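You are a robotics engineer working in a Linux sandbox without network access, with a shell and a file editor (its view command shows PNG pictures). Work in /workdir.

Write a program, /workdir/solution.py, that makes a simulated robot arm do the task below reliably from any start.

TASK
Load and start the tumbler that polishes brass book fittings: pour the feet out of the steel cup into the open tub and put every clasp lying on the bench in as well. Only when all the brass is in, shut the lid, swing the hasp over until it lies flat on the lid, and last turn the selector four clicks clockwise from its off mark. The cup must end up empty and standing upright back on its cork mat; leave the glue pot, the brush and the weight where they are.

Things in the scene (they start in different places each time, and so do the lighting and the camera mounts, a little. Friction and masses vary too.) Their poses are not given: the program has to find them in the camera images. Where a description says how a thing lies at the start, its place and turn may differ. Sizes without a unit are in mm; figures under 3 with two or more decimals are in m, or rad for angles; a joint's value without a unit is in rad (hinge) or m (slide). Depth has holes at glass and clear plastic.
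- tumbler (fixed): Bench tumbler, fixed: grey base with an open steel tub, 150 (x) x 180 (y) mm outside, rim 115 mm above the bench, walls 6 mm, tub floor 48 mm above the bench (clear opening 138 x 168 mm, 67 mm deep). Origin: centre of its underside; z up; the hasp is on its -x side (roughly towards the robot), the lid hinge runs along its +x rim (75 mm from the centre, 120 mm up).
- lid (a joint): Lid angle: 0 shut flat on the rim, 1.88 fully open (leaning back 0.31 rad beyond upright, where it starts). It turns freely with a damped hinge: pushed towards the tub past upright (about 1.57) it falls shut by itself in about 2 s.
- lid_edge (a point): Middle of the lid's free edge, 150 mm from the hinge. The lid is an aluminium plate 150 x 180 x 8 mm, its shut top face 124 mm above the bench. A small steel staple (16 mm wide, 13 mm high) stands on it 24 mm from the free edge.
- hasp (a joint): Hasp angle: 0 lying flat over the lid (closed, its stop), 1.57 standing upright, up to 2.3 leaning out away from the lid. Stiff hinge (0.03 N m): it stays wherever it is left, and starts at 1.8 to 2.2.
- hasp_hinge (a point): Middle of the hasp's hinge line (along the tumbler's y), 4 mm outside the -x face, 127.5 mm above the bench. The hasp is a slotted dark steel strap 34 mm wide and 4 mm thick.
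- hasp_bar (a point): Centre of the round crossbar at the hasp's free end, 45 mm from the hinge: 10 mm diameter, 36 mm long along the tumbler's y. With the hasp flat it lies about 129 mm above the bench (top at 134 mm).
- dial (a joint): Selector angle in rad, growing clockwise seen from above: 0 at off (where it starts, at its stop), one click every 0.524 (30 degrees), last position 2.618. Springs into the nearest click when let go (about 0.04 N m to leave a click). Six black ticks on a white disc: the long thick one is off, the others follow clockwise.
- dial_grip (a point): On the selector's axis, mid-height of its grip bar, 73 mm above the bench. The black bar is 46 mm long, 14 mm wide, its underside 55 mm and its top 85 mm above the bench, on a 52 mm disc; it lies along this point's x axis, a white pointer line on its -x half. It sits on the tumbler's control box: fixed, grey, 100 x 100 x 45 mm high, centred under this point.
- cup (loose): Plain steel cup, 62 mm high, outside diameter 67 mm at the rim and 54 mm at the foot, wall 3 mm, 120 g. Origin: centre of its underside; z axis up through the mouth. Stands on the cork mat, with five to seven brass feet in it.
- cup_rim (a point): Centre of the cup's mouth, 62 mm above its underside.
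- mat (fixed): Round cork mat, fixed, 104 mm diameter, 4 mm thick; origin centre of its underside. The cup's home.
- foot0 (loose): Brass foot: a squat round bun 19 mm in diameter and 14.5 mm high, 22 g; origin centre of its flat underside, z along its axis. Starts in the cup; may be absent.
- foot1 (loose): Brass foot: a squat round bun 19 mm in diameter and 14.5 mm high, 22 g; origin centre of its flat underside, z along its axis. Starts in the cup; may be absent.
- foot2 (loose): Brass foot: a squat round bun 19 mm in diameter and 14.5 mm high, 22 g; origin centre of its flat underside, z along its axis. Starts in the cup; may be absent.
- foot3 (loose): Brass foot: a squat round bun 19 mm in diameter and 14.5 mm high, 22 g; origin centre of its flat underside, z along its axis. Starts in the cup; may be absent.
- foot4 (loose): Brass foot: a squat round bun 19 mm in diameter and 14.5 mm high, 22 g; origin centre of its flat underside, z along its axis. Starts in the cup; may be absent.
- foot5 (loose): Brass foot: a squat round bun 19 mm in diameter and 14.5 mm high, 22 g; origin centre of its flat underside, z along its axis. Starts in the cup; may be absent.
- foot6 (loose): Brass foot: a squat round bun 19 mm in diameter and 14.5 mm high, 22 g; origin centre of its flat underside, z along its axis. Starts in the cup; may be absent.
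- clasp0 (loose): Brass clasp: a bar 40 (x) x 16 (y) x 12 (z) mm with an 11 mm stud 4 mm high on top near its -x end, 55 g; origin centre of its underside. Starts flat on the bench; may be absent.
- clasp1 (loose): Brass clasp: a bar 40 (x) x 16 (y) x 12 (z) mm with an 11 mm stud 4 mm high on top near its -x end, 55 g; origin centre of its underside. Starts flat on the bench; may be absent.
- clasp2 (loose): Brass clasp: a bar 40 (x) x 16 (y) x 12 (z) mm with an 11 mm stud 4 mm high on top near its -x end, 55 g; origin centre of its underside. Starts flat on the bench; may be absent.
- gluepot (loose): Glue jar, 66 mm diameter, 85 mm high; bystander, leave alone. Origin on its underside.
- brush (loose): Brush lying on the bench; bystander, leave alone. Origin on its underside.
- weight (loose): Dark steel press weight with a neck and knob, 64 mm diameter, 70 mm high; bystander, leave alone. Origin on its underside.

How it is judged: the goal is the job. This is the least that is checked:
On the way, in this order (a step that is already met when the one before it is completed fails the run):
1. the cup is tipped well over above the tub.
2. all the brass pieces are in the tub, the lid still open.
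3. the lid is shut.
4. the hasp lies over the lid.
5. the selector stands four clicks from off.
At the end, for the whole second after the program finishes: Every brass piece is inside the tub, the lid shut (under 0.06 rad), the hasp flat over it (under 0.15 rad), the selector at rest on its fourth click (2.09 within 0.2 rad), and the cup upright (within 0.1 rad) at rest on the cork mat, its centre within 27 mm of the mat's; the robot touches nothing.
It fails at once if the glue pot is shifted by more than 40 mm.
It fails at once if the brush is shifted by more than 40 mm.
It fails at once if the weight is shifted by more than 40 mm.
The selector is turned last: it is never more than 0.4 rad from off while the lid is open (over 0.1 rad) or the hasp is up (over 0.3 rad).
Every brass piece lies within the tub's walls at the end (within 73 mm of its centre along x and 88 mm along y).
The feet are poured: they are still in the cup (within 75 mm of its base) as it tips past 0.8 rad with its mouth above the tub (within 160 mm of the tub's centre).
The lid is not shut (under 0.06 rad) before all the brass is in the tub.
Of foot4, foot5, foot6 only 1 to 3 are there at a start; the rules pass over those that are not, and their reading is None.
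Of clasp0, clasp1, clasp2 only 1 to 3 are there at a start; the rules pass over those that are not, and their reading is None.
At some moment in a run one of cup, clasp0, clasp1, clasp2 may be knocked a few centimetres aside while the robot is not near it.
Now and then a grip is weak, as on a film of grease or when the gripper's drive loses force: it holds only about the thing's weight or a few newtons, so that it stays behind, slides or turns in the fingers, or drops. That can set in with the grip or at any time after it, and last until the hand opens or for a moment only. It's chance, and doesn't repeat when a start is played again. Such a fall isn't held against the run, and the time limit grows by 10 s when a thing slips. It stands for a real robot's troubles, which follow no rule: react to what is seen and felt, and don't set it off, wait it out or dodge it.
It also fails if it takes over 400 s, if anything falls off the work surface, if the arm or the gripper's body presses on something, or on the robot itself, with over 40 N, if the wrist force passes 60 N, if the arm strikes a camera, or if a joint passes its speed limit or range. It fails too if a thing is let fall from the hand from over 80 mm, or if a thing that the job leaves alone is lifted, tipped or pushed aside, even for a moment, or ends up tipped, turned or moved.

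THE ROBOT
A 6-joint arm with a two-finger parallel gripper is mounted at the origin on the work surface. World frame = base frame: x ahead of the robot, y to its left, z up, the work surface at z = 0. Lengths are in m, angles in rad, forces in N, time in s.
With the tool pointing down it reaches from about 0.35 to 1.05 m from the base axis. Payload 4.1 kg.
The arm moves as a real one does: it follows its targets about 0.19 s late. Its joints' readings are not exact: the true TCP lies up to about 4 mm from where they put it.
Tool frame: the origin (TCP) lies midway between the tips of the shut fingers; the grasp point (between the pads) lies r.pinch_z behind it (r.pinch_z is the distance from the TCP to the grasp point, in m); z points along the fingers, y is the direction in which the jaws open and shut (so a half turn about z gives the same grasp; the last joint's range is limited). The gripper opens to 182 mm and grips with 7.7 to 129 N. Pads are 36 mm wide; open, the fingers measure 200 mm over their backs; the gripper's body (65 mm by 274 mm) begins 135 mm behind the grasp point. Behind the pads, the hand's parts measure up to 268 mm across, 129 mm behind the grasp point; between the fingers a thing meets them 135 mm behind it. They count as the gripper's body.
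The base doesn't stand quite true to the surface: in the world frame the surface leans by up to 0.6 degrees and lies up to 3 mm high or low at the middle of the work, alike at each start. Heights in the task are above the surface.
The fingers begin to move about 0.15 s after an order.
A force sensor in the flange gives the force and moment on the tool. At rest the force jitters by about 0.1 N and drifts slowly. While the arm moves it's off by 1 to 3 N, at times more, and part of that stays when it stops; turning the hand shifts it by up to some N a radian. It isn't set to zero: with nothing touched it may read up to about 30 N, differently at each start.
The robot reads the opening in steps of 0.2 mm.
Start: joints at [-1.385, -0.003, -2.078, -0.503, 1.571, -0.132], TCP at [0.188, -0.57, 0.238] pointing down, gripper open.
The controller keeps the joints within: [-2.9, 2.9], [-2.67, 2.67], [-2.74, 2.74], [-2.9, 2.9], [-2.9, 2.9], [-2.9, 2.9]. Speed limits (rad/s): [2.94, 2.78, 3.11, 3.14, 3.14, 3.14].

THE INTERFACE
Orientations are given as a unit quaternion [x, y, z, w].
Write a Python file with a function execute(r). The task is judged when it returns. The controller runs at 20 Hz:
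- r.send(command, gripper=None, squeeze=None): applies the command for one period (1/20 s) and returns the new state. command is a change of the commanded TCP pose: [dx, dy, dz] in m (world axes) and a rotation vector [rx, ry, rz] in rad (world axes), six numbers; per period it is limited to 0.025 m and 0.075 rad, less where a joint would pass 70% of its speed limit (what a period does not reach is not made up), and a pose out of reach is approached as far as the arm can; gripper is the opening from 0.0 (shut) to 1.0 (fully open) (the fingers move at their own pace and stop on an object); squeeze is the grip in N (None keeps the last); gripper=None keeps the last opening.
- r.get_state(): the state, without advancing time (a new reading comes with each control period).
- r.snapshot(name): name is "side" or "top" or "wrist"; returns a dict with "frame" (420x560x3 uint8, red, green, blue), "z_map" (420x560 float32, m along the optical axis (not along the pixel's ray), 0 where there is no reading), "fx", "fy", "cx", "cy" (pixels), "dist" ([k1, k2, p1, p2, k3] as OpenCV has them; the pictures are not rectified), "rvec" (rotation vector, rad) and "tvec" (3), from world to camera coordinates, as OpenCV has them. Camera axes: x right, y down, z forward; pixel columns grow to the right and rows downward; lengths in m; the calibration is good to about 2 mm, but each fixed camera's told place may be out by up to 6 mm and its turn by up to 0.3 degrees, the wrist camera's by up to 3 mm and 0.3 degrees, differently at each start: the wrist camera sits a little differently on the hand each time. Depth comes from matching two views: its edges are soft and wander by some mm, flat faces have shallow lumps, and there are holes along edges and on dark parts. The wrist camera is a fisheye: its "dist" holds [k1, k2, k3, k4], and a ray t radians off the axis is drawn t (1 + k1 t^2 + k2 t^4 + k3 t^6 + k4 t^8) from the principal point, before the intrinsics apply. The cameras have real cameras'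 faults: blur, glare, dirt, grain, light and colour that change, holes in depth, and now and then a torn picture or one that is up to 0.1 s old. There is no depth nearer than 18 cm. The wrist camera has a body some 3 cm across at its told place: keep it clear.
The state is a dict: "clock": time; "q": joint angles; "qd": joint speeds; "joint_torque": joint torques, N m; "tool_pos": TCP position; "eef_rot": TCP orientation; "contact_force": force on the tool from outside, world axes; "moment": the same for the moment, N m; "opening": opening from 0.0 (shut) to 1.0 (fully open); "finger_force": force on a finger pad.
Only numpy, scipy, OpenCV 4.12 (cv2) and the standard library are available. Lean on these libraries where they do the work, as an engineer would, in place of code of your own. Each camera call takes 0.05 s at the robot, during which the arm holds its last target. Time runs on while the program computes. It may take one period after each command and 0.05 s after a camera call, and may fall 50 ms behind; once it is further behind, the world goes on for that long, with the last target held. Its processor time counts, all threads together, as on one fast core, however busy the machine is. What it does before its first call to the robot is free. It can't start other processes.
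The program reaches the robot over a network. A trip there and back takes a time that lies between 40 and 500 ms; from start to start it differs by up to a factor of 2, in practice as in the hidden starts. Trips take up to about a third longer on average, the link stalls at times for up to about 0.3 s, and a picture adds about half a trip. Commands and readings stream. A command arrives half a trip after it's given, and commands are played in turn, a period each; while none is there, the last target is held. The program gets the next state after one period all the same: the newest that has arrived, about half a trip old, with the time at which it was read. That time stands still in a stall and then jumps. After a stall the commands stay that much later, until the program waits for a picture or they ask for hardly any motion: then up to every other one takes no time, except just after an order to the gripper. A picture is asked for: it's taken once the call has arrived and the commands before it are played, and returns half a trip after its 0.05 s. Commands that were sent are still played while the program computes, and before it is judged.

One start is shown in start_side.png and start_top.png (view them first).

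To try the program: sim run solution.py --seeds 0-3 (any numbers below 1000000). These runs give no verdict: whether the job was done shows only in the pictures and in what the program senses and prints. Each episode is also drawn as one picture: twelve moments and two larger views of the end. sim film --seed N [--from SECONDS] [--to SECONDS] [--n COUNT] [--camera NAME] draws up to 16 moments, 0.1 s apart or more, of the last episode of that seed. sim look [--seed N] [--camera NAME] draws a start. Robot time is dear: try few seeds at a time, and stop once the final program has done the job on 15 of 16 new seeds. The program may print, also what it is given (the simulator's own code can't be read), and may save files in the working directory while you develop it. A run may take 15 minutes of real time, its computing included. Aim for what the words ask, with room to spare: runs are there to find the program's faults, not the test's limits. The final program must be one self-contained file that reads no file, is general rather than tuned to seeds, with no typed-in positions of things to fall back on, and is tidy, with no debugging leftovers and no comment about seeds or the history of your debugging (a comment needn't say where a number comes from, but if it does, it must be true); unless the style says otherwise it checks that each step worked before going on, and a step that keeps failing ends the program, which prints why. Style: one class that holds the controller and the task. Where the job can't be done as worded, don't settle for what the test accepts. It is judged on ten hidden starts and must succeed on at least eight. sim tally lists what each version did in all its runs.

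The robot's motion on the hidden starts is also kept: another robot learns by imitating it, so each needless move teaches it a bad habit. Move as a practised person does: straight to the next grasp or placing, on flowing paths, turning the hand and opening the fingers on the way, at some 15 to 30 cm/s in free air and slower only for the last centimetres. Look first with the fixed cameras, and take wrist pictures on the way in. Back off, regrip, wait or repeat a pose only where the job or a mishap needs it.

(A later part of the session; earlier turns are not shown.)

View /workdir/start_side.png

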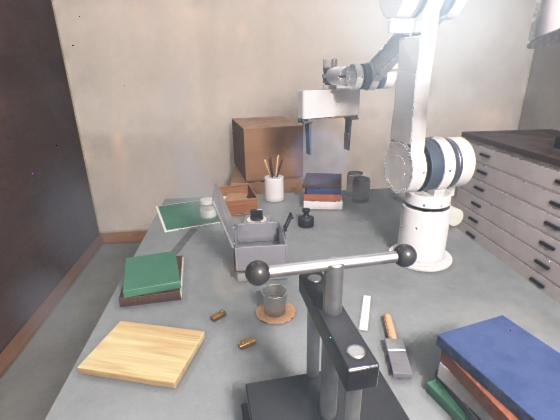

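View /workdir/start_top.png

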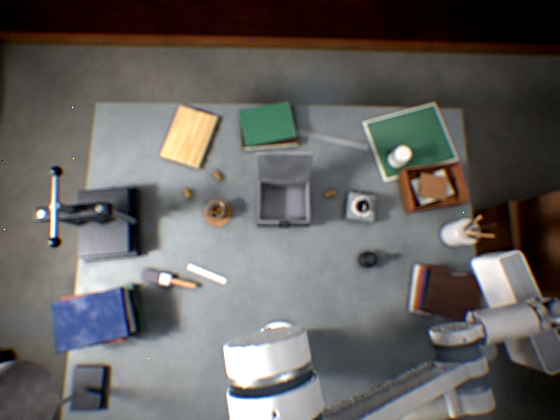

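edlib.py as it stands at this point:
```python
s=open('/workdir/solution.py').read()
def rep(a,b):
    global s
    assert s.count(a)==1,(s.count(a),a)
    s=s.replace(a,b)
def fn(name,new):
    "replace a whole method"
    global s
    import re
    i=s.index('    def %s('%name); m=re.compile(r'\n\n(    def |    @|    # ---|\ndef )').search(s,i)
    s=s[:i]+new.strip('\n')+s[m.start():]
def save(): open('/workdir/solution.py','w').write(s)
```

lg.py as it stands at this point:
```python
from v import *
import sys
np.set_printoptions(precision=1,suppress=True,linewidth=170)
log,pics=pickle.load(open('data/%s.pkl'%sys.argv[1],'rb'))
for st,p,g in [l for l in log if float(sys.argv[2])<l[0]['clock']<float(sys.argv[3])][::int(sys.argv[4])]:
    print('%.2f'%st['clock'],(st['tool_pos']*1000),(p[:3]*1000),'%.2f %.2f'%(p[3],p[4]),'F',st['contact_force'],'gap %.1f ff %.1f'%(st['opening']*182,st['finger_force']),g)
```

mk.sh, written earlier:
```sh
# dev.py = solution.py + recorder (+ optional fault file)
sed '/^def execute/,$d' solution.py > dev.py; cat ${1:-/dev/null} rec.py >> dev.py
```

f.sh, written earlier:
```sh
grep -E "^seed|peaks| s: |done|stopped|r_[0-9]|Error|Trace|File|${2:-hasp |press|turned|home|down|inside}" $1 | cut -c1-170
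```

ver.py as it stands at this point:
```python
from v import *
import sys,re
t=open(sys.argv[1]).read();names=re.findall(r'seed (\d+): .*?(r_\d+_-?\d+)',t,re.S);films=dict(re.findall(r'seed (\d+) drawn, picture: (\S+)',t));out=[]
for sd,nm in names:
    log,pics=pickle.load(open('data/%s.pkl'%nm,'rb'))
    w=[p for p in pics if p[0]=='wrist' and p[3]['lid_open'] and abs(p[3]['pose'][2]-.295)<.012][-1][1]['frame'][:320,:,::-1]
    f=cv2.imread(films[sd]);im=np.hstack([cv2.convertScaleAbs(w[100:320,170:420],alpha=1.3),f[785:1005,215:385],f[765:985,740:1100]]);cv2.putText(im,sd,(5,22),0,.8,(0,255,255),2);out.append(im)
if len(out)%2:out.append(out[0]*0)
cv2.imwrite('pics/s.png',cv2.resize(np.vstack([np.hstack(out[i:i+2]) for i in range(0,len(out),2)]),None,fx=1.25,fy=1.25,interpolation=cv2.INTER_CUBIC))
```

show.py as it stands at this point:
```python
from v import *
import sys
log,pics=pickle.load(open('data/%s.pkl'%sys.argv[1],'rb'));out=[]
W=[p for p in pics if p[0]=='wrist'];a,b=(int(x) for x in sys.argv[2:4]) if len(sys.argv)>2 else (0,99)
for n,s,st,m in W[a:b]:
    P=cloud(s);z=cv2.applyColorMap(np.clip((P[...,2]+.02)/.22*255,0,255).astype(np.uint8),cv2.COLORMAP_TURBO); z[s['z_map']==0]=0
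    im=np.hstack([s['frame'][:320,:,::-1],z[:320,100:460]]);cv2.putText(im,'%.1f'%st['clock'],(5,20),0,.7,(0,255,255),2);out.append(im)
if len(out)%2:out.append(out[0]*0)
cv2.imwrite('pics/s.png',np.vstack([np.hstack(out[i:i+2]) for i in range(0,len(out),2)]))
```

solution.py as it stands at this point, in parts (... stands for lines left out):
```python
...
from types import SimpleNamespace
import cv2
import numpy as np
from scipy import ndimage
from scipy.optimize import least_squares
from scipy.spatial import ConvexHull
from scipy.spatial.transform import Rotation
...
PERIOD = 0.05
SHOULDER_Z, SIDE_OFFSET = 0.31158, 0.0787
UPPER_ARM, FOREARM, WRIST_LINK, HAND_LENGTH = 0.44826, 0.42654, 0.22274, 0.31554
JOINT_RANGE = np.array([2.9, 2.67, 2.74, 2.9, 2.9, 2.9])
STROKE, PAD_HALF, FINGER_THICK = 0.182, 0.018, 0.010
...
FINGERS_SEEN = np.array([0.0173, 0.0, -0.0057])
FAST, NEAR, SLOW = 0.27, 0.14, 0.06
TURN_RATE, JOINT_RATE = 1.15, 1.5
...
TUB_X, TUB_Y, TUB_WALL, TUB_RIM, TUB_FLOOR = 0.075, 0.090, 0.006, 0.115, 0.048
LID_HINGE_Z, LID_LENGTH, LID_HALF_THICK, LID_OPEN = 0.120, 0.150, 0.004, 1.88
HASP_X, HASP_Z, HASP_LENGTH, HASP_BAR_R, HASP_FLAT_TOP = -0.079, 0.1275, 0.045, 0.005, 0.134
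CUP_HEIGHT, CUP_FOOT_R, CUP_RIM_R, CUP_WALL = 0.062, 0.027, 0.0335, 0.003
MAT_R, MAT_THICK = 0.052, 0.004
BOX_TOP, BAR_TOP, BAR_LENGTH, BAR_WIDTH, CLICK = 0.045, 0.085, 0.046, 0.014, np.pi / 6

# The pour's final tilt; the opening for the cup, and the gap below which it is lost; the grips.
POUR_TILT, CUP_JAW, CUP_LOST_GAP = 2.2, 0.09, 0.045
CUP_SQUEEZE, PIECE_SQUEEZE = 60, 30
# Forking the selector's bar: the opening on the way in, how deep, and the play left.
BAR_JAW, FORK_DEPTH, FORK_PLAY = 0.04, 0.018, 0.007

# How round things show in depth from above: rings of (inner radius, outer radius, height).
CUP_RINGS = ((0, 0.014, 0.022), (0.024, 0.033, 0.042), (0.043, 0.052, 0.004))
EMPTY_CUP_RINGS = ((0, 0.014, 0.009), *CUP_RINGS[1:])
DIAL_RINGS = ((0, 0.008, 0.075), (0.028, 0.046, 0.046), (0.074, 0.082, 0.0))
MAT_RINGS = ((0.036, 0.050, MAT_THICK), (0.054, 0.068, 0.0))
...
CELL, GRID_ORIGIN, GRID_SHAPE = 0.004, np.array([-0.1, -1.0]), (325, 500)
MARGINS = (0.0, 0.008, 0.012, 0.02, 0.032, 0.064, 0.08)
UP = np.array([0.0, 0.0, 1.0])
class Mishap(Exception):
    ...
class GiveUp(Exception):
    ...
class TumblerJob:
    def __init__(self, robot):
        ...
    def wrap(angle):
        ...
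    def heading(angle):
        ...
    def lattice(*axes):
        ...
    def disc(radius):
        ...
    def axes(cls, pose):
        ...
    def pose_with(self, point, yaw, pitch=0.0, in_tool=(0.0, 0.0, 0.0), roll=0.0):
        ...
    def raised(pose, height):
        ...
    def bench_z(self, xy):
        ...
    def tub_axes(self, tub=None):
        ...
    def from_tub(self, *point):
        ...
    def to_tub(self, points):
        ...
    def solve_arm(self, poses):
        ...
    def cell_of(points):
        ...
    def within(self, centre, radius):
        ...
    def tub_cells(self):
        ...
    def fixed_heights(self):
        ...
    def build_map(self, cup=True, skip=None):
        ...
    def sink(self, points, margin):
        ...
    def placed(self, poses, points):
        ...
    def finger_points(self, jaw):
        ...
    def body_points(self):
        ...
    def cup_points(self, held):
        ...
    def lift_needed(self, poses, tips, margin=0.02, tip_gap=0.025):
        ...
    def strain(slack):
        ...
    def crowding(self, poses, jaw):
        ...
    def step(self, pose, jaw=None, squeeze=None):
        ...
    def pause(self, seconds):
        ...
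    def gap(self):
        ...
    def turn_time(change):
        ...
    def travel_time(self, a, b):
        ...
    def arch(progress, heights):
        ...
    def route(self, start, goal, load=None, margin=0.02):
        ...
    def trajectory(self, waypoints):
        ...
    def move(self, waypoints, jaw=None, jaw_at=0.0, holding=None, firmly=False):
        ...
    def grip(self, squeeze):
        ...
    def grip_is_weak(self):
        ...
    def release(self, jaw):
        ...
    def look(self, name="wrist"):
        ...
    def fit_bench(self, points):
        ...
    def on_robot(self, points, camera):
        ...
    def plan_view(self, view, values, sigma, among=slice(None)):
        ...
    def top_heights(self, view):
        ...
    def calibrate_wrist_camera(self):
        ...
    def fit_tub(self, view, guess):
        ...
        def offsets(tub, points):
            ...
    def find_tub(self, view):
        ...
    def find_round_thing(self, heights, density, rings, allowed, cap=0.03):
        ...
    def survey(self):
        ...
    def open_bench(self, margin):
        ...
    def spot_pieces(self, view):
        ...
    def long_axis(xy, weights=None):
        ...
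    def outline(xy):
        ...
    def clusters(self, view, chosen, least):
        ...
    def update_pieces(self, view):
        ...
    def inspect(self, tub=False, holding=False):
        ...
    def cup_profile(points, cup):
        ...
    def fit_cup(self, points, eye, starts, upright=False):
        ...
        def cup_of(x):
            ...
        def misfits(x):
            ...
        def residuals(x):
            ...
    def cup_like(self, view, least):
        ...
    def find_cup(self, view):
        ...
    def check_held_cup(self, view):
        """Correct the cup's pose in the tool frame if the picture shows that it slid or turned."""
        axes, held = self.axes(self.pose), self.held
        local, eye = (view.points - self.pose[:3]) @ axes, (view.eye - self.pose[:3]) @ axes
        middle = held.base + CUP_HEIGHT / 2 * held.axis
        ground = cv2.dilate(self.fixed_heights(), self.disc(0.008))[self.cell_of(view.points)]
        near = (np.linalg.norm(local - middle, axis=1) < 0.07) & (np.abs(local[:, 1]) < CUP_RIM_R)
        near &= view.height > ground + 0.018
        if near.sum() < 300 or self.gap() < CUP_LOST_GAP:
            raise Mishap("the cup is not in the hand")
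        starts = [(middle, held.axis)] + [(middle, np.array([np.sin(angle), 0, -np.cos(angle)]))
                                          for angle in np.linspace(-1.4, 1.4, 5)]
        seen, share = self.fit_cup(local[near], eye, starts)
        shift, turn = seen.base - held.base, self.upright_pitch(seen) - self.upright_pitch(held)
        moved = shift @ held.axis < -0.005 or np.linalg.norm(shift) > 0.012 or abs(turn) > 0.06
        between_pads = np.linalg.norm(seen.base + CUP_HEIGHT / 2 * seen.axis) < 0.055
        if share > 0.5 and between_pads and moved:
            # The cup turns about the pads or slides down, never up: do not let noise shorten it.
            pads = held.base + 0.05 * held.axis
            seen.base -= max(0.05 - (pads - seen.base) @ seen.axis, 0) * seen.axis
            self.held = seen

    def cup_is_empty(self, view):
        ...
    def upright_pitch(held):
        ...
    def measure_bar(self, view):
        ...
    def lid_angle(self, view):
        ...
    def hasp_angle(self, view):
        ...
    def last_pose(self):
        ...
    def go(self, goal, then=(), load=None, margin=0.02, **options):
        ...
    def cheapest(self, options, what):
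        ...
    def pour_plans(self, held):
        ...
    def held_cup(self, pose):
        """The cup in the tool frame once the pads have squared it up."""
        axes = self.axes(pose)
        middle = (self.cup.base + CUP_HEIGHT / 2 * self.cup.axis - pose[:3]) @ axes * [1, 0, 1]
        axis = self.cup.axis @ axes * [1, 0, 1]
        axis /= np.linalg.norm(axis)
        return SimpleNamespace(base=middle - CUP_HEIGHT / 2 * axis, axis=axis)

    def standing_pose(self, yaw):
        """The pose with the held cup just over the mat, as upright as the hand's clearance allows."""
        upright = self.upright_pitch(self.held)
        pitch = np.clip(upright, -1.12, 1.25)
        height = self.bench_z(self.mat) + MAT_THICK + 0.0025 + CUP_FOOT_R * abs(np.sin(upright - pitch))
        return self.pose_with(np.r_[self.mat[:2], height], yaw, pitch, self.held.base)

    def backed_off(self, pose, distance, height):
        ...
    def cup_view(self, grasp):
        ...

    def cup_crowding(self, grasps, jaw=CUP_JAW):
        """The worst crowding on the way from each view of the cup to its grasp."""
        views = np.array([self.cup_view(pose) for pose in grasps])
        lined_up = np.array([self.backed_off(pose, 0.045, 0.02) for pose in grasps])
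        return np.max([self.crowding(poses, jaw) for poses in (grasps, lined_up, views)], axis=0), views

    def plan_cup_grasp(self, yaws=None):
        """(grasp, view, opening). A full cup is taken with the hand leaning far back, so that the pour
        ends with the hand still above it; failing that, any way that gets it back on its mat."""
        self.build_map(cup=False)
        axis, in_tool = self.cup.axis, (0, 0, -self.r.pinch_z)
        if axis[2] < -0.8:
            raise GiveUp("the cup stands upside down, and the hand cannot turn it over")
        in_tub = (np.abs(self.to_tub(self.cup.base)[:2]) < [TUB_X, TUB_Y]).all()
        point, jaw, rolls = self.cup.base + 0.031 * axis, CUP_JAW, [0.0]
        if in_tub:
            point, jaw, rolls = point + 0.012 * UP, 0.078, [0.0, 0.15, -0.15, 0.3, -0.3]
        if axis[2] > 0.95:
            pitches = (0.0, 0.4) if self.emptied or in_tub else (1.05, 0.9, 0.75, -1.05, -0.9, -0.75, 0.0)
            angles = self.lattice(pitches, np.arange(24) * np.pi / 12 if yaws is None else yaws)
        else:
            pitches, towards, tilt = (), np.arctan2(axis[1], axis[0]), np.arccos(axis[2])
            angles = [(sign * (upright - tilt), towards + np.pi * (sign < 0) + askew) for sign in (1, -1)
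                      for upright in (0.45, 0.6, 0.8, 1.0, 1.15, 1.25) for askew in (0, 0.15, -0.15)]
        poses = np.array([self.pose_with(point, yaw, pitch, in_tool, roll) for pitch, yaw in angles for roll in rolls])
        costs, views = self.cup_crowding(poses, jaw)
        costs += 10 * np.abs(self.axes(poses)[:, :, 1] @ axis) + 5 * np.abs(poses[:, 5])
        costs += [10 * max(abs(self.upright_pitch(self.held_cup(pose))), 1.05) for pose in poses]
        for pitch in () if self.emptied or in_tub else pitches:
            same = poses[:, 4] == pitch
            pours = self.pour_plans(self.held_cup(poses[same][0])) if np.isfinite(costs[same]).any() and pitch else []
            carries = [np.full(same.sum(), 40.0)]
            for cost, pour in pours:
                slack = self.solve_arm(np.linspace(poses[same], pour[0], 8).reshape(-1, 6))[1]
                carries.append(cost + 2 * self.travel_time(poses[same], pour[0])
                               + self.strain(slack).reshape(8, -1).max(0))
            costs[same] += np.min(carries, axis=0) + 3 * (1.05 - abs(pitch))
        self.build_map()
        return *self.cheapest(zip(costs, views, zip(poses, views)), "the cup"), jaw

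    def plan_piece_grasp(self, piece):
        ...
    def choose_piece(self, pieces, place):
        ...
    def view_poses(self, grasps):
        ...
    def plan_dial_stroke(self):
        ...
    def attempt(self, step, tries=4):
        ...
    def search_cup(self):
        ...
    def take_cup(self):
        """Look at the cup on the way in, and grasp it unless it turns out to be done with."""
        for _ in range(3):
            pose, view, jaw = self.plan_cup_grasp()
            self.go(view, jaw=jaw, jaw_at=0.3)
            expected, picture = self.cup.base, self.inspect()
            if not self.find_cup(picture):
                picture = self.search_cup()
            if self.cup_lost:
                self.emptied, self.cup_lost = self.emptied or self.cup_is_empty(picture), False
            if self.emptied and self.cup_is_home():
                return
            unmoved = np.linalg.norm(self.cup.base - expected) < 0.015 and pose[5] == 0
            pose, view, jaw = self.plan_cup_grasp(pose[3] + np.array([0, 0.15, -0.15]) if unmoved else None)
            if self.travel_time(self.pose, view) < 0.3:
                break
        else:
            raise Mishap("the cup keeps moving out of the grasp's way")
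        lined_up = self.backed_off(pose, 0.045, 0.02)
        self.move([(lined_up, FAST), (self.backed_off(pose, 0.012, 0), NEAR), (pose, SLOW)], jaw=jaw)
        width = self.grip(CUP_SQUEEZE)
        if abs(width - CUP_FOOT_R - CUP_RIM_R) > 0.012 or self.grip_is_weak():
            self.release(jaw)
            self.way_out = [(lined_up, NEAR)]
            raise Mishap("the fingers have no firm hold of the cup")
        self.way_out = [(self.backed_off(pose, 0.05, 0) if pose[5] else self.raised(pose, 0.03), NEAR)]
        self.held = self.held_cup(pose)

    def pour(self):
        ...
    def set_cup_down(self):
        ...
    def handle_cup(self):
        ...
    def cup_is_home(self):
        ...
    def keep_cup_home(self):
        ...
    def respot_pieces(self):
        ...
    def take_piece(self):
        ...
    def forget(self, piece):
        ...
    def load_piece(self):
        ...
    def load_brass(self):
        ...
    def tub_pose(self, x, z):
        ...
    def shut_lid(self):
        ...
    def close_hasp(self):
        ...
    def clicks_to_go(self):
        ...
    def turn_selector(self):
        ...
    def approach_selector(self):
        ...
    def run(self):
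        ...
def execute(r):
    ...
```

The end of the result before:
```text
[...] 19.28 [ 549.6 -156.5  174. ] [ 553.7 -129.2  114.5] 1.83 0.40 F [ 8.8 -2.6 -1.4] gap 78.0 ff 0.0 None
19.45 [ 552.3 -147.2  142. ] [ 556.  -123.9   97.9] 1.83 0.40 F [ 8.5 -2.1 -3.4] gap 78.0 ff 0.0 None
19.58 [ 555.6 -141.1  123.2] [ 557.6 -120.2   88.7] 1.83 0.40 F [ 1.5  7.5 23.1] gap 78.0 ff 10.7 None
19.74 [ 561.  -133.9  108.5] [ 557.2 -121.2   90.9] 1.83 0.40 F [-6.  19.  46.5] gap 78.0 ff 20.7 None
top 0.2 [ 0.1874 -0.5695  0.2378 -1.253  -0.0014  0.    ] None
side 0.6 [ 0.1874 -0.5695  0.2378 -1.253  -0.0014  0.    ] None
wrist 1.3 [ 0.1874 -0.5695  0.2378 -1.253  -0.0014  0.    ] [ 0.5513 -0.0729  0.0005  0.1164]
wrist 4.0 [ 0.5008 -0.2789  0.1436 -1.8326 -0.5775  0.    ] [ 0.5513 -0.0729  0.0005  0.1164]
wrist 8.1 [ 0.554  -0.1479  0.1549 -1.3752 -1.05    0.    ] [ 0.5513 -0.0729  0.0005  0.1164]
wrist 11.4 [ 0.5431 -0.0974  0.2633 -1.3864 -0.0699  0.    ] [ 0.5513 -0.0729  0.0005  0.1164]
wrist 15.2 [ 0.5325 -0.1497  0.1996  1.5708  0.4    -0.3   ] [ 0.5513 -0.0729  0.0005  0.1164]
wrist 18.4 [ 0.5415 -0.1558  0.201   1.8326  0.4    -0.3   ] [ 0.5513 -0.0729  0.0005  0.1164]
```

```bash
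cd /workdir && cat > e.py <<'EOF'
from edlib import *
rep('''        in_tub = (np.abs(self.to_tub(self.cup.base)[:2]) < [TUB_X, TUB_Y]).all()
        point, jaw, rolls = self.cup.base + 0.031 * axis, CUP_JAW, [0.0]
        if in_tub:
            point, jaw, rolls = point + 0.012 * UP, 0.078, [0.0, 0.15, -0.15, 0.3, -0.3]
        if axis[2] > 0.95:
''','''        in_tub, point, rolls = self.cup_in_tub(), self.cup.base + 0.031 * axis, [0.0]
        if in_tub:
            # Grip high, lean clear of the lid, and keep the rim of a standing cup midway between the fingers.
            point, rolls = point + (0.012 + 0.012 * axis[2]) * UP, [0.0, 0.15, -0.15, 0.3, -0.3]
            in_tool = (0, 0, -self.r.pinch_z - 0.012 * axis[2])
        if axis[2] > 0.95:
''')
rep('''        costs, views = self.cup_crowding(poses, jaw)
        costs += 10''','''        for jaw in (CUP_JAW, CUP_TIGHT_JAW) if in_tub else (CUP_JAW,):
            costs, views = self.cup_crowding(poses, jaw)
            if costs.min() < 15:
                break
        costs += 10''')
rep('''    def plan_cup_grasp(self''','''    def cup_in_tub(self):
        return (np.abs(self.to_tub(self.cup.base)[:2]) < [TUB_X, TUB_Y]).all()

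    def plan_cup_grasp(self''')
rep('''# The pour's final tilt; the opening for the cup, and the gap below which it is lost; the grips.
POUR_TILT, CUP_JAW, CUP_LOST_GAP = 2.2, 0.09, 0.045
''','''# The pour's final tilt; the openings for the cup, and the gap below which it is lost; the grips.
POUR_TILT, CUP_JAW, CUP_TIGHT_JAW, CUP_LOST_GAP = 2.2, 0.09, 0.078, 0.045
''')
rep('''        lined_up = self.backed_off(pose, 0.045, 0.02)
        self.move([(lined_up, FAST), (self.backed_off(pose, 0.012, 0), NEAR), (pose, SLOW)], jaw=jaw)
''','''        lined_up, pace = self.backed_off(pose, 0.045, 0.02), 0.4 if self.cup_in_tub() else 1.0
        self.move([(lined_up, pace * FAST), (self.backed_off(pose, 0.012, 0), pace * NEAR), (pose, SLOW)], jaw=jaw)
''')
save()
EOF
python3 e.py; (echo "MODE='C'"; cat fault.py) > fm.py; sh mk.sh fm.py; sim run dev.py --seeds 17 > oC.txt 2>&1; sh f.sh oC.txt FAULT
```

```text
seed 17: ran (82.53 s, 2.7 s of it while the program computed)
  peaks (forces smoothed over 0.04 s; joint_speed as a share of its limit): {'wrist_N': 50.49, 'joint_speed': 0.45}
    FAULT C 8.9333
    9.6 s: handle_cup: the grip has gone weak
    10.9 s: handle_cup: the load slipped out of the fingers
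    21.6 s: handle_cup: the hand met something
    25.6 s: handle_cup: the cup is not empty yet
    done at 81.1 s: cup emptied, 3 piece(s) loaded from the bench
    r_557_-77
seed 17 drawn, picture: /workdir/pics/film_64_17.png
```

```bash
cd /workdir && python3 lg.py r_557_-77 15 23 3 | cut -c1-200; python3 - <<'EOF'
import pickle,numpy as np
np.set_printoptions(precision=4,suppress=True)
log,pics=pickle.load(open('data/r_557_-77.pkl','rb'))
for p in pics[:14]: print(p[0],round(p[2]['clock'],1),p[3]['pose'],p[3]['tub'])
EOF
sim film --seed 17 --from 16 --to 23 --n 12 --camera wrist
```

```text
15.21 [ 541.8 -144.4  205.4] [ 541.8 -144.   204.3] 1.31 0.40 F [ 9.  -2.  -3.5] gap 90.0 ff 0.0 0.4285714285714286
15.37 [ 541.9 -144.4  205.2] [ 541.9 -143.5  202.6] 1.31 0.40 F [ 8.9 -2.  -3.6] gap 90.0 ff 0.0 None
15.51 [ 541.9 -144.4  205.1] [ 542.3 -141.1  193.3] 1.31 0.40 F [ 8.7 -2.2 -3.8] gap 86.1 ff 0.0 None
15.65 [ 544.1 -145.3  206.1] [ 543.  -137.2  178.2] 1.31 0.40 F [ 9.3 -2.  -3. ] gap 78.5 ff 0.0 None
15.81 [ 546.7 -144.4  199. ] [ 543.7 -133.2  162.6] 1.31 0.40 F [10.1 -2.4 -3.3] gap 78.0 ff 0.0 None
15.96 [ 546.8 -140.5  184.1] [ 544.6 -129.7  148.9] 1.31 0.40 F [ 9.6 -2.  -3.9] gap 78.0 ff 0.0 None
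16.11 [ 547.1 -136.5  168.3] [ 545.7 -127.5  139.1] 1.31 0.40 F [ 8.6 -2.3 -3.9] gap 78.0 ff 0.0 None
16.25 [ 546.9 -133.1  154.3] [ 547.  -125.7  130.9] 1.31 0.40 F [ 8.6 -1.9 -4.1] gap 78.0 ff 0.0 None
16.42 [ 547.4 -131.9  142.5] [ 548.3 -123.9  122.8] 1.31 0.40 F [ 8.4 -2.3 -2.9] gap 78.0 ff 0.0 None
16.55 [ 548.3 -132.2  135. ] [ 549.6 -122.1  114.7] 1.31 0.40 F [ 8.1 -1.2 -3.5] gap 78.0 ff 0.0 None
16.69 [ 548.3 -129.8  126.1] [ 551.  -120.3  106.6] 1.31 0.40 F [ 8.3 -1.7 -2.6] gap 78.0 ff 0.0 None
16.85 [ 549.6 -125.   116.8] [ 552.4 -118.3   98.5] 1.31 0.40 F [ 9.  -3.1 -3.6] gap 78.0 ff 0.0 None
17.02 [ 551.2 -121.4  107.5] [ 554.2 -115.9   91. ] 1.31 0.40 F [ 7.6 -2.9 -3.1] gap 78.0 ff 0.0 None
17.16 [ 552.6 -119.    99.8] [ 555.2 -114.5   87. ] 1.31 0.40 F [ 8.6 -2.1 -2.8] gap 78.0 ff 0.0 None
17.32 [ 554.  -116.3   91.9] [ 555.4 -114.3   86.5] 1.31 0.40 F [ 8.5 -2.1 -4.5] gap 78.0 ff 0.0 0.0
17.46 [ 554.8 -114.8   87.9] [ 555.4 -114.3   86.5] 1.31 0.40 F [ 8.3 -1.9 -3.9] gap 78.0 ff 0.0 None
17.58 [ 555.4 -114.7   87.4] [ 555.4 -114.3   86.5] 1.31 0.40 F [ 7.8 -1.5 -3.4] gap 78.0 ff 0.0 None
17.77 [ 555.5 -114.8   87.5] [ 555.4 -114.3   86.5] 1.31 0.40 F [ 7.8 -1.2 -6.1] gap 64.1 ff 59.2 None
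17.92 [ 555.5 -114.8   87.5] [ 555.3 -114.4   86.6] 1.31 0.40 F [ 7.8 -1.3 -6.2] gap 64.1 ff 59.2 None
18.05 [ 555.5 -114.8   87.5] [ 554.1 -116.    91.1] 1.31 0.40 F [ 8.1 -1.5 -6. ] gap 64.1 ff 59.2 None
18.21 [ 555.5 -114.8   87.5] [ 550.2 -121.4  105.7] 1.31 0.40 F [ 7.7 -1.4 -5.9] gap 64.1 ff 59.2 None
18.37 [ 553.  -113.1   89.2] [ 545.6 -127.9  126.8] 1.31 0.40 F [10.  -2.6 -8.9] gap 64.1 ff 59.2 None
18.49 [ 548.2 -112.6   98.8] [ 542.4 -134.9  155.3] 1.31 0.40 F [ 9.  -1.4 -5.8] gap 64.1 ff 59.2 None
18.67 [ 541.2 -117.7  120.5] [ 537.5 -155.6  174.7] 1.31 0.40 F [ 8.1 -2.2 -5.8] gap 64.1 ff 59.2 None
18.82 [ 539.  -126.2  147.3] [ 529.5 -189.8  172.7] 1.31 0.40 F [ 7.4 -0.6 -5.4] gap 64.1 ff 59.2 None
18.96 [ 537.2 -144.4  167.1] [ 523.4 -216.1  150.4] 1.31 0.40 F [ 8.7 -0.2 -4.3] gap 64.1 ff 59.2 None
19.09 [ 533.3 -173.1  172.1] [ 519.2 -234.2  115.3] 1.31 0.40 F [ 8.5 -2.4 -5.7] gap 64.1 ff 59.2 None
19.24 [ 528.4 -201.8  156.3] [ 515.9 -248.7   84.6] 1.31 0.40 F [ 9.8 -2.8 -2.9] gap 64.1 ff 59.2 None
19.42 [ 519.5 -221.4  116.1] [ 514.5 -254.6   72.2] 1.31 0.40 F [ 8.  -2.6 -5.6] gap 64.1 ff 59.2 None
19.54 [ 515.7 -232.7   90.2] [ 514.4 -255.1   71.3] 1.31 0.40 F [ 9.1 -3.1 -8. ] gap 64.1 ff 59.2 None
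20.08 [ 514.8 -254.6   72.9] [ 514.4 -255.1   71.2] 1.31 0.40 F [ 7.2 -2.1 -6.3] gap 64.1 ff 59.2 None
20.26 [ 514.5 -255.2   72.3] [ 516.2 -257.3   67.1] 1.31 0.43 F [ 7.9 -1.7 -6.2] gap 64.1 ff 59.1 None
20.40 [ 514.6 -256.3   71.7] [ 520.9 -263.3   55.6] 1.31 0.49 F [ 8.1 -1.3 -5.7] gap 64.1 ff 59.1 None
20.53 [ 516.9 -260.3   68.7] [ 523.6 -266.9   46.4] 1.31 0.53 F [ 9.5 -1.8 -4.5] gap 64.1 ff 59.2 None
20.71 [ 521.1 -265.5   55.7] [ 523.8 -267.2   42.4] 1.31 0.53 F [ 8.5 -1.9 -6.8] gap 64.1 ff 59.2 None
20.86 [ 523.3 -268.5   46.5] [ 523.8 -267.2   41.2] 1.31 0.53 F [ 0.2  1.1 20.7] gap 64.1 ff 59.2 None
21.00 [ 526.7 -269.3   46. ] [ 523.8 -267.2   41.4] 1.31 0.53 F [-4.4  4.3 38.8] gap 64.1 ff 59.4 None
21.15 [ 527.5 -269.2   45.8] [ 523.8 -267.2   43.4] 1.31 0.53 F [-3.4  2.5 44.1] gap 64.1 ff 59.5 None
21.31 [ 527.6 -269.3   45.8] [ 523.1 -266.2   48.7] 1.31 0.52 F [-4.3  3.2 43.2] gap 64.1 ff 59.5 None
21.45 [ 527.8 -269.4   45.9] [ 519.2 -261.3   59.8] 1.31 0.47 F [ 0.8  1.1 34.1] gap 64.1 ff 59.4 None
21.59 [ 526.2 -271.3   48.8] [ 515.2 -256.1   69.4] 1.31 0.42 F [10.  -3.2 -7.1] gap 64.1 ff 59.3 None
21.75 [ 518.3 -268.2   58.6] [ 514.5 -255.2   71.2] 1.31 0.41 F [ 7.  -2.6 -7.7] gap 64.1 ff 59.3 None
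21.91 [ 515.5 -258.6   70. ] [ 516.8 -258.2   71.2] 1.31 0.44 F [ 8.1 -0.3 -5.8] gap 64.1 ff 59.3 None
22.02 [ 515.4 -255.9   72.6] [ 521.8 -264.5   71.2] 1.31 0.51 F [ 8.  -1.1 -6.6] gap 64.1 ff 59.3 None
22.21 [ 515.7 -252.4   70.8] [ 523.8 -267.1   71.2] 1.31 0.53 F [ 9.   0.5 -6. ] gap 64.1 ff 59.3 None
22.35 [ 520.9 -257.8   70.9] [ 523.8 -267.2   71.2] 1.31 0.53 F [ 8.4 -2.6 -6. ] gap 64.1 ff 59.3 None
22.90 [ 523.8 -267.2   71.9] [ 523.6 -266.9   70.5] 1.31 0.54 F [ 7.8 -1.6 -6.3] gap 64.1 ff 59.3 None
top 0.2 [ 0.1874 -0.5695  0.2378 -1.253  -0.0014  0.    ] None
side 0.6 [ 0.1874 -0.5695  0.2378 -1.253  -0.0014  0.    ] None
wrist 1.3 [ 0.1874 -0.5695  0.2378 -1.253  -0.0014  0.    ] [ 0.5513 -0.0729  0.0004  0.1164]
wrist 4.0 [ 0.4941 -0.2761  0.1435 -2.0944 -0.5775  0.    ] [ 0.5513 -0.0729  0.0004  0.1164]
wrist 8.1 [ 0.554  -0.1479  0.1555 -1.3752 -1.05    0.    ] [ 0.5513 -0.0729  0.0004  0.1164]
wrist 11.4 [ 0.5431 -0.0974  0.264  -1.3865 -0.0701  0.    ] [ 0.5513 -0.0729  0.0004  0.1164]
wrist 15.0 [ 0.5418 -0.144   0.2043  1.309   0.4     0.    ] [ 0.5513 -0.0729  0.0004  0.1164]
wrist 19.9 [ 0.5144 -0.2551  0.0713  1.309   0.4041  0.    ] [ 0.5513 -0.0729  0.0004  0.1164]
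wrist 22.6 [ 0.5238 -0.2672  0.0712  1.309   0.5342  0.    ] [ 0.5513 -0.0729  0.0004  0.1164]
wrist 25.6 [ 0.4942 -0.3306  0.1265  1.309   0.3     0.    ] [ 0.5513 -0.0729  0.0004  0.1164]
wrist 27.7 [ 0.4808 -0.3173  0.1134  1.0472  1.05    0.    ] [ 0.5513 -0.0729  0.0004  0.1164]
wrist 31.5 [ 0.554  -0.1479  0.1541  1.7664  1.05    0.    ] [ 0.5513 -0.0729  0.0004  0.1164]
wrist 35.0 [ 0.5407 -0.0806  0.1457  1.7664 -1.15    0.    ] [ 0.5513 -0.0729  0.0004  0.1164]
wrist 38.2 [ 0.5148 -0.2572  0.0622  1.2428  0.9544  0.    ] [ 0.5513 -0.0729  0.0004  0.1164]
picture: /workdir/pics/part_3_17.png
```

```bash
cd /workdir && cat > e.py <<'EOF'
from edlib import *
rep('''        """The cup in the tool frame once the pads have squared it up."""''','''        """The cup in the tool frame once the pads have squared it up, and whether that pose is sure."""''')
rep('''        return SimpleNamespace(base=middle - CUP_HEIGHT / 2 * axis, axis=axis)

    def standing''','''        sure = self.cup.axis[2] > 0.995 and not self.cup_in_tub()
        return SimpleNamespace(base=middle - CUP_HEIGHT / 2 * axis, axis=axis, sure=sure)

    def standing''')
rep('''        height = self.bench_z(self.mat) + MAT_THICK + 0.0025 + CUP_FOOT_R * abs(np.sin(upright - pitch))
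''','''        air = (0.0025 if self.held.sure else 0.008) + CUP_FOOT_R * abs(np.sin(upright - pitch))
        height = self.bench_z(self.mat) + MAT_THICK + air
''')
rep('''            self.held = seen
''','''            self.held = SimpleNamespace(base=seen.base, axis=seen.axis, sure=False)
''')
save()
EOF
python3 e.py; python3 -m py_compile solution.py; cp solution.py final1.py; sim run solution.py --seeds 100-103 > o1.txt 2>&1; cat o1.txt | cut -c1-200
```

```text
seed 100: ran (46.06 s, 1.44 s of it while the program computed)
  peaks (forces smoothed over 0.04 s; joint_speed as a share of its limit): {'wrist_N': 6.79, 'joint_speed': 0.37}
  printed:
    done at 44.6 s: cup emptied, 1 piece(s) loaded from the bench
seed 101: ran (73.96 s, 1.57 s of it while the program computed)
  peaks (forces smoothed over 0.04 s; joint_speed as a share of its limit): {'wrist_N': 8.55, 'joint_speed': 0.44}
  printed:
    done at 72.5 s: cup emptied, 3 piece(s) loaded from the bench
seed 102: ran (47.98 s, 1.26 s of it while the program computed)
  peaks (forces smoothed over 0.04 s; joint_speed as a share of its limit): {'wrist_N': 19.35, 'joint_speed': 0.46}
  printed:
    done at 46.5 s: cup emptied, 1 piece(s) loaded from the bench
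seed 103: ran (56.18 s, 1.35 s of it while the program computed)
  peaks (forces smoothed over 0.04 s; joint_speed as a share of its limit): {'wrist_N': 7.01, 'joint_speed': 0.48}
  printed:
    done at 54.7 s: cup emptied, 2 piece(s) loaded from the bench
seed 100 drawn, picture: /workdir/pics/film_68_100.png
seed 101 drawn, picture: /workdir/pics/film_68_101.png
seed 102 drawn, picture: /workdir/pics/film_68_102.png
seed 103 drawn, picture: /workdir/pics/film_68_103.png
4 run
```

```bash
cd /workdir && cat > mont.py <<'EOF'
import sys,re,cv2,numpy as np,subprocess
t=open(sys.argv[1]).read();films=re.findall(r'seed (\d+) drawn, picture: (\S+)',t);rows=[]
for sd,p in films:
    f=cv2.imread(p)
    o=subprocess.run(['sim','look','--seed',sd,'--camera','top'],capture_output=True,text=True).stdout
    s=cv2.imread(re.search(r'(/\S+\.png)',o).group(1)); s=cv2.resize(s,(600,450))
    im=np.hstack([s[90:370,100:540],f[675:,600:][90:370,100:540],f[675:,:600][40:320,120:480]])
    cv2.putText(im,sd,(5,22),0,.8,(0,255,255),2);rows.append(im)
cv2.imwrite('pics/s.png',cv2.resize(np.vstack(rows),None,fx=1.3,fy=1.3,interpolation=cv2.INTER_CUBIC))
EOF
python3 mont.py o1.txt
```

View /workdir/pics/s.png

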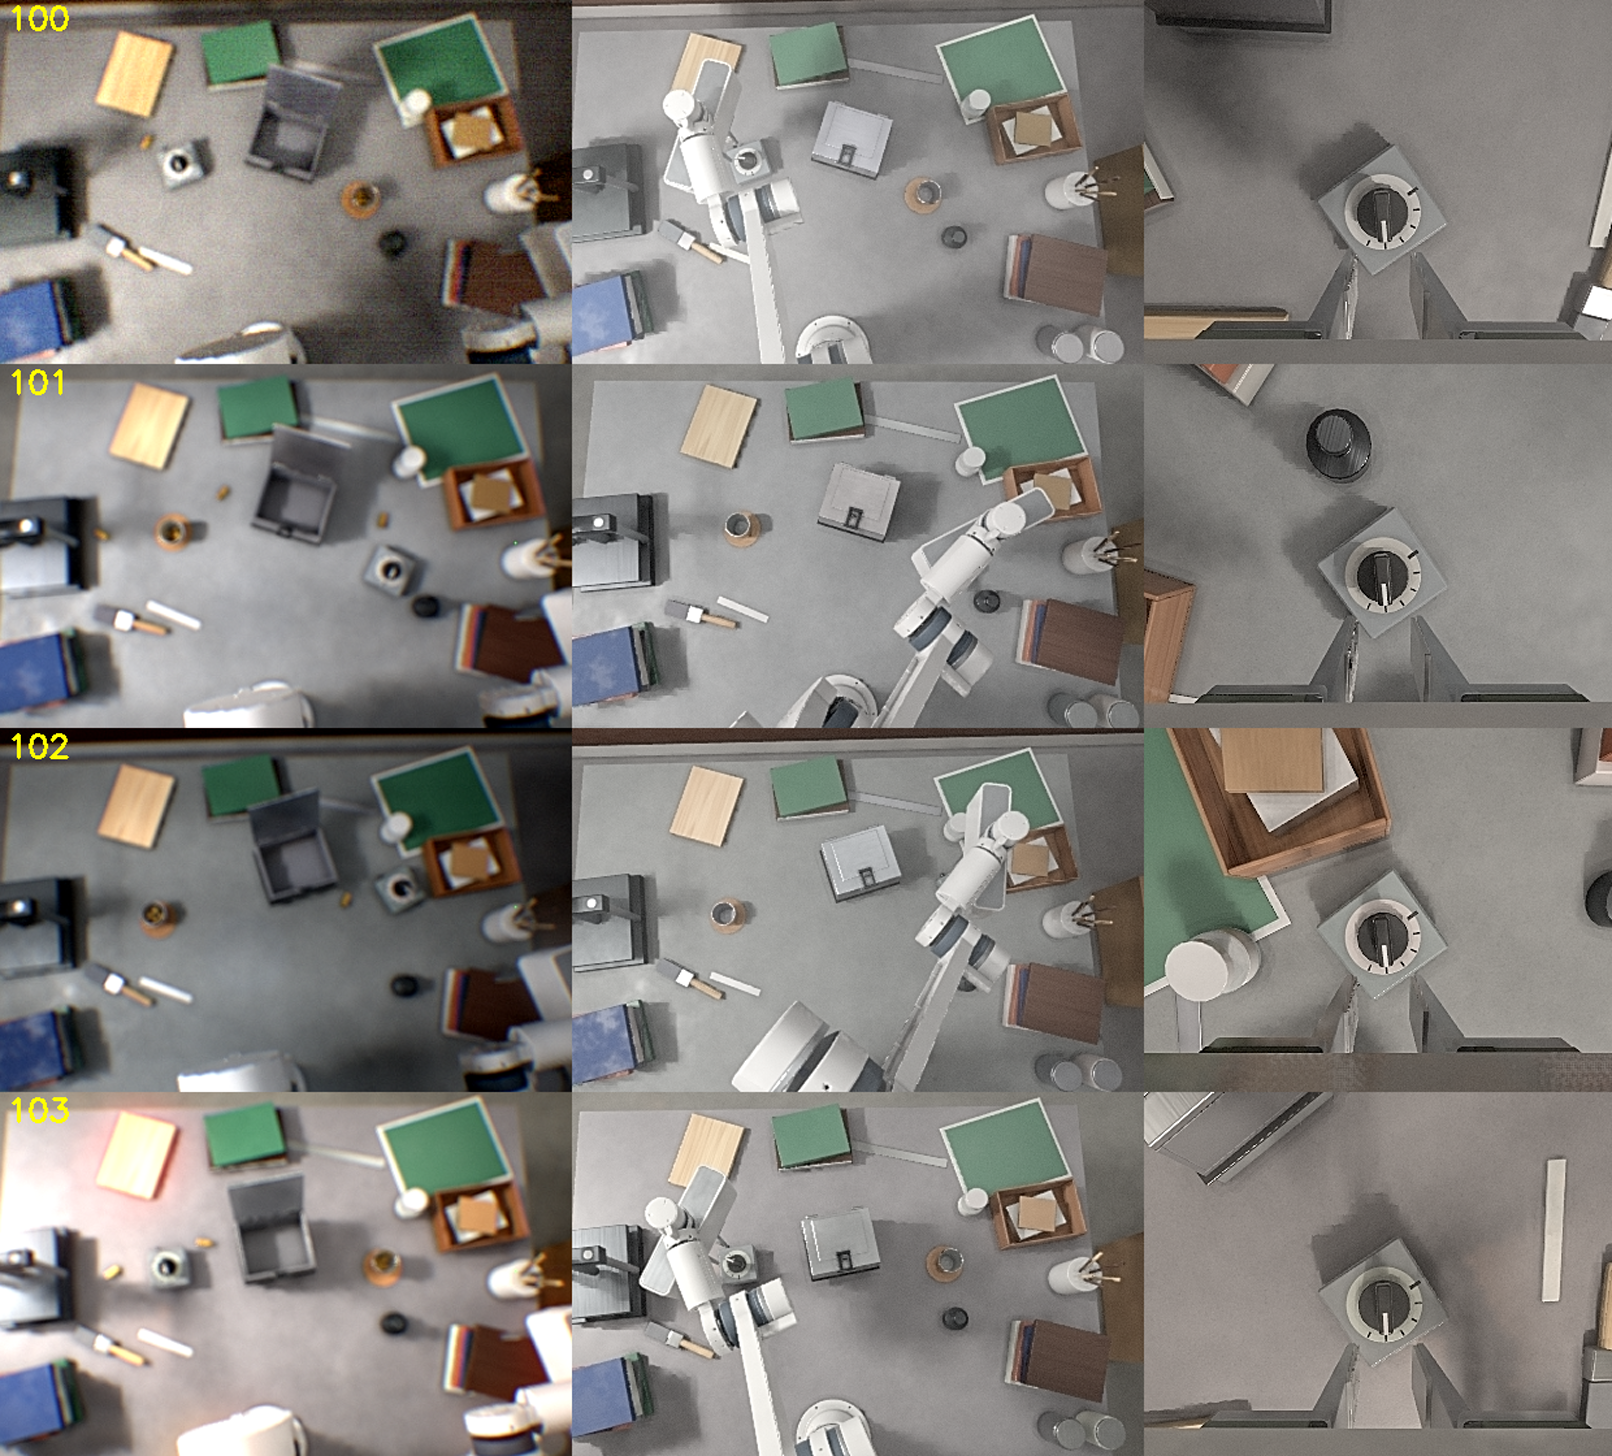

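```bash
cd /workdir && sim run solution.py --seeds 104-107 > o2.txt 2>&1; grep -v drawn o2.txt | cut -c1-200; python3 mont.py o2.txt
```

View /workdir/pics/s.png

```text
seed 104: ran (65.43 s, 1.75 s of it while the program computed)
  peaks (forces smoothed over 0.04 s; joint_speed as a share of its limit): {'wrist_N': 11.71, 'joint_speed': 0.48}
  printed:
    done at 64.0 s: cup emptied, 2 piece(s) loaded from the bench
seed 105: ran (55.13 s, 1.22 s of it while the program computed)
  peaks (forces smoothed over 0.04 s; joint_speed as a share of its limit): {'wrist_N': 7.16, 'joint_speed': 0.48}
  printed:
    done at 53.7 s: cup emptied, 2 piece(s) loaded from the bench
seed 106: ran (62.64 s, 1.51 s of it while the program computed)
  peaks (forces smoothed over 0.04 s; joint_speed as a share of its limit): {'wrist_N': 10.35, 'joint_speed': 0.47}
  printed:
    51.8 s: the cup is not seen on the middle of its mat
    done at 61.2 s: cup emptied, 2 piece(s) loaded from the bench
seed 107: ran (45.01 s, 1.27 s of it while the program computed)
  peaks (forces smoothed over 0.04 s; joint_speed as a share of its limit): {'wrist_N': 36.47, 'joint_speed': 0.41}
  printed:
    done at 43.6 s: cup emptied, 1 piece(s) loaded from the bench
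4 run
```

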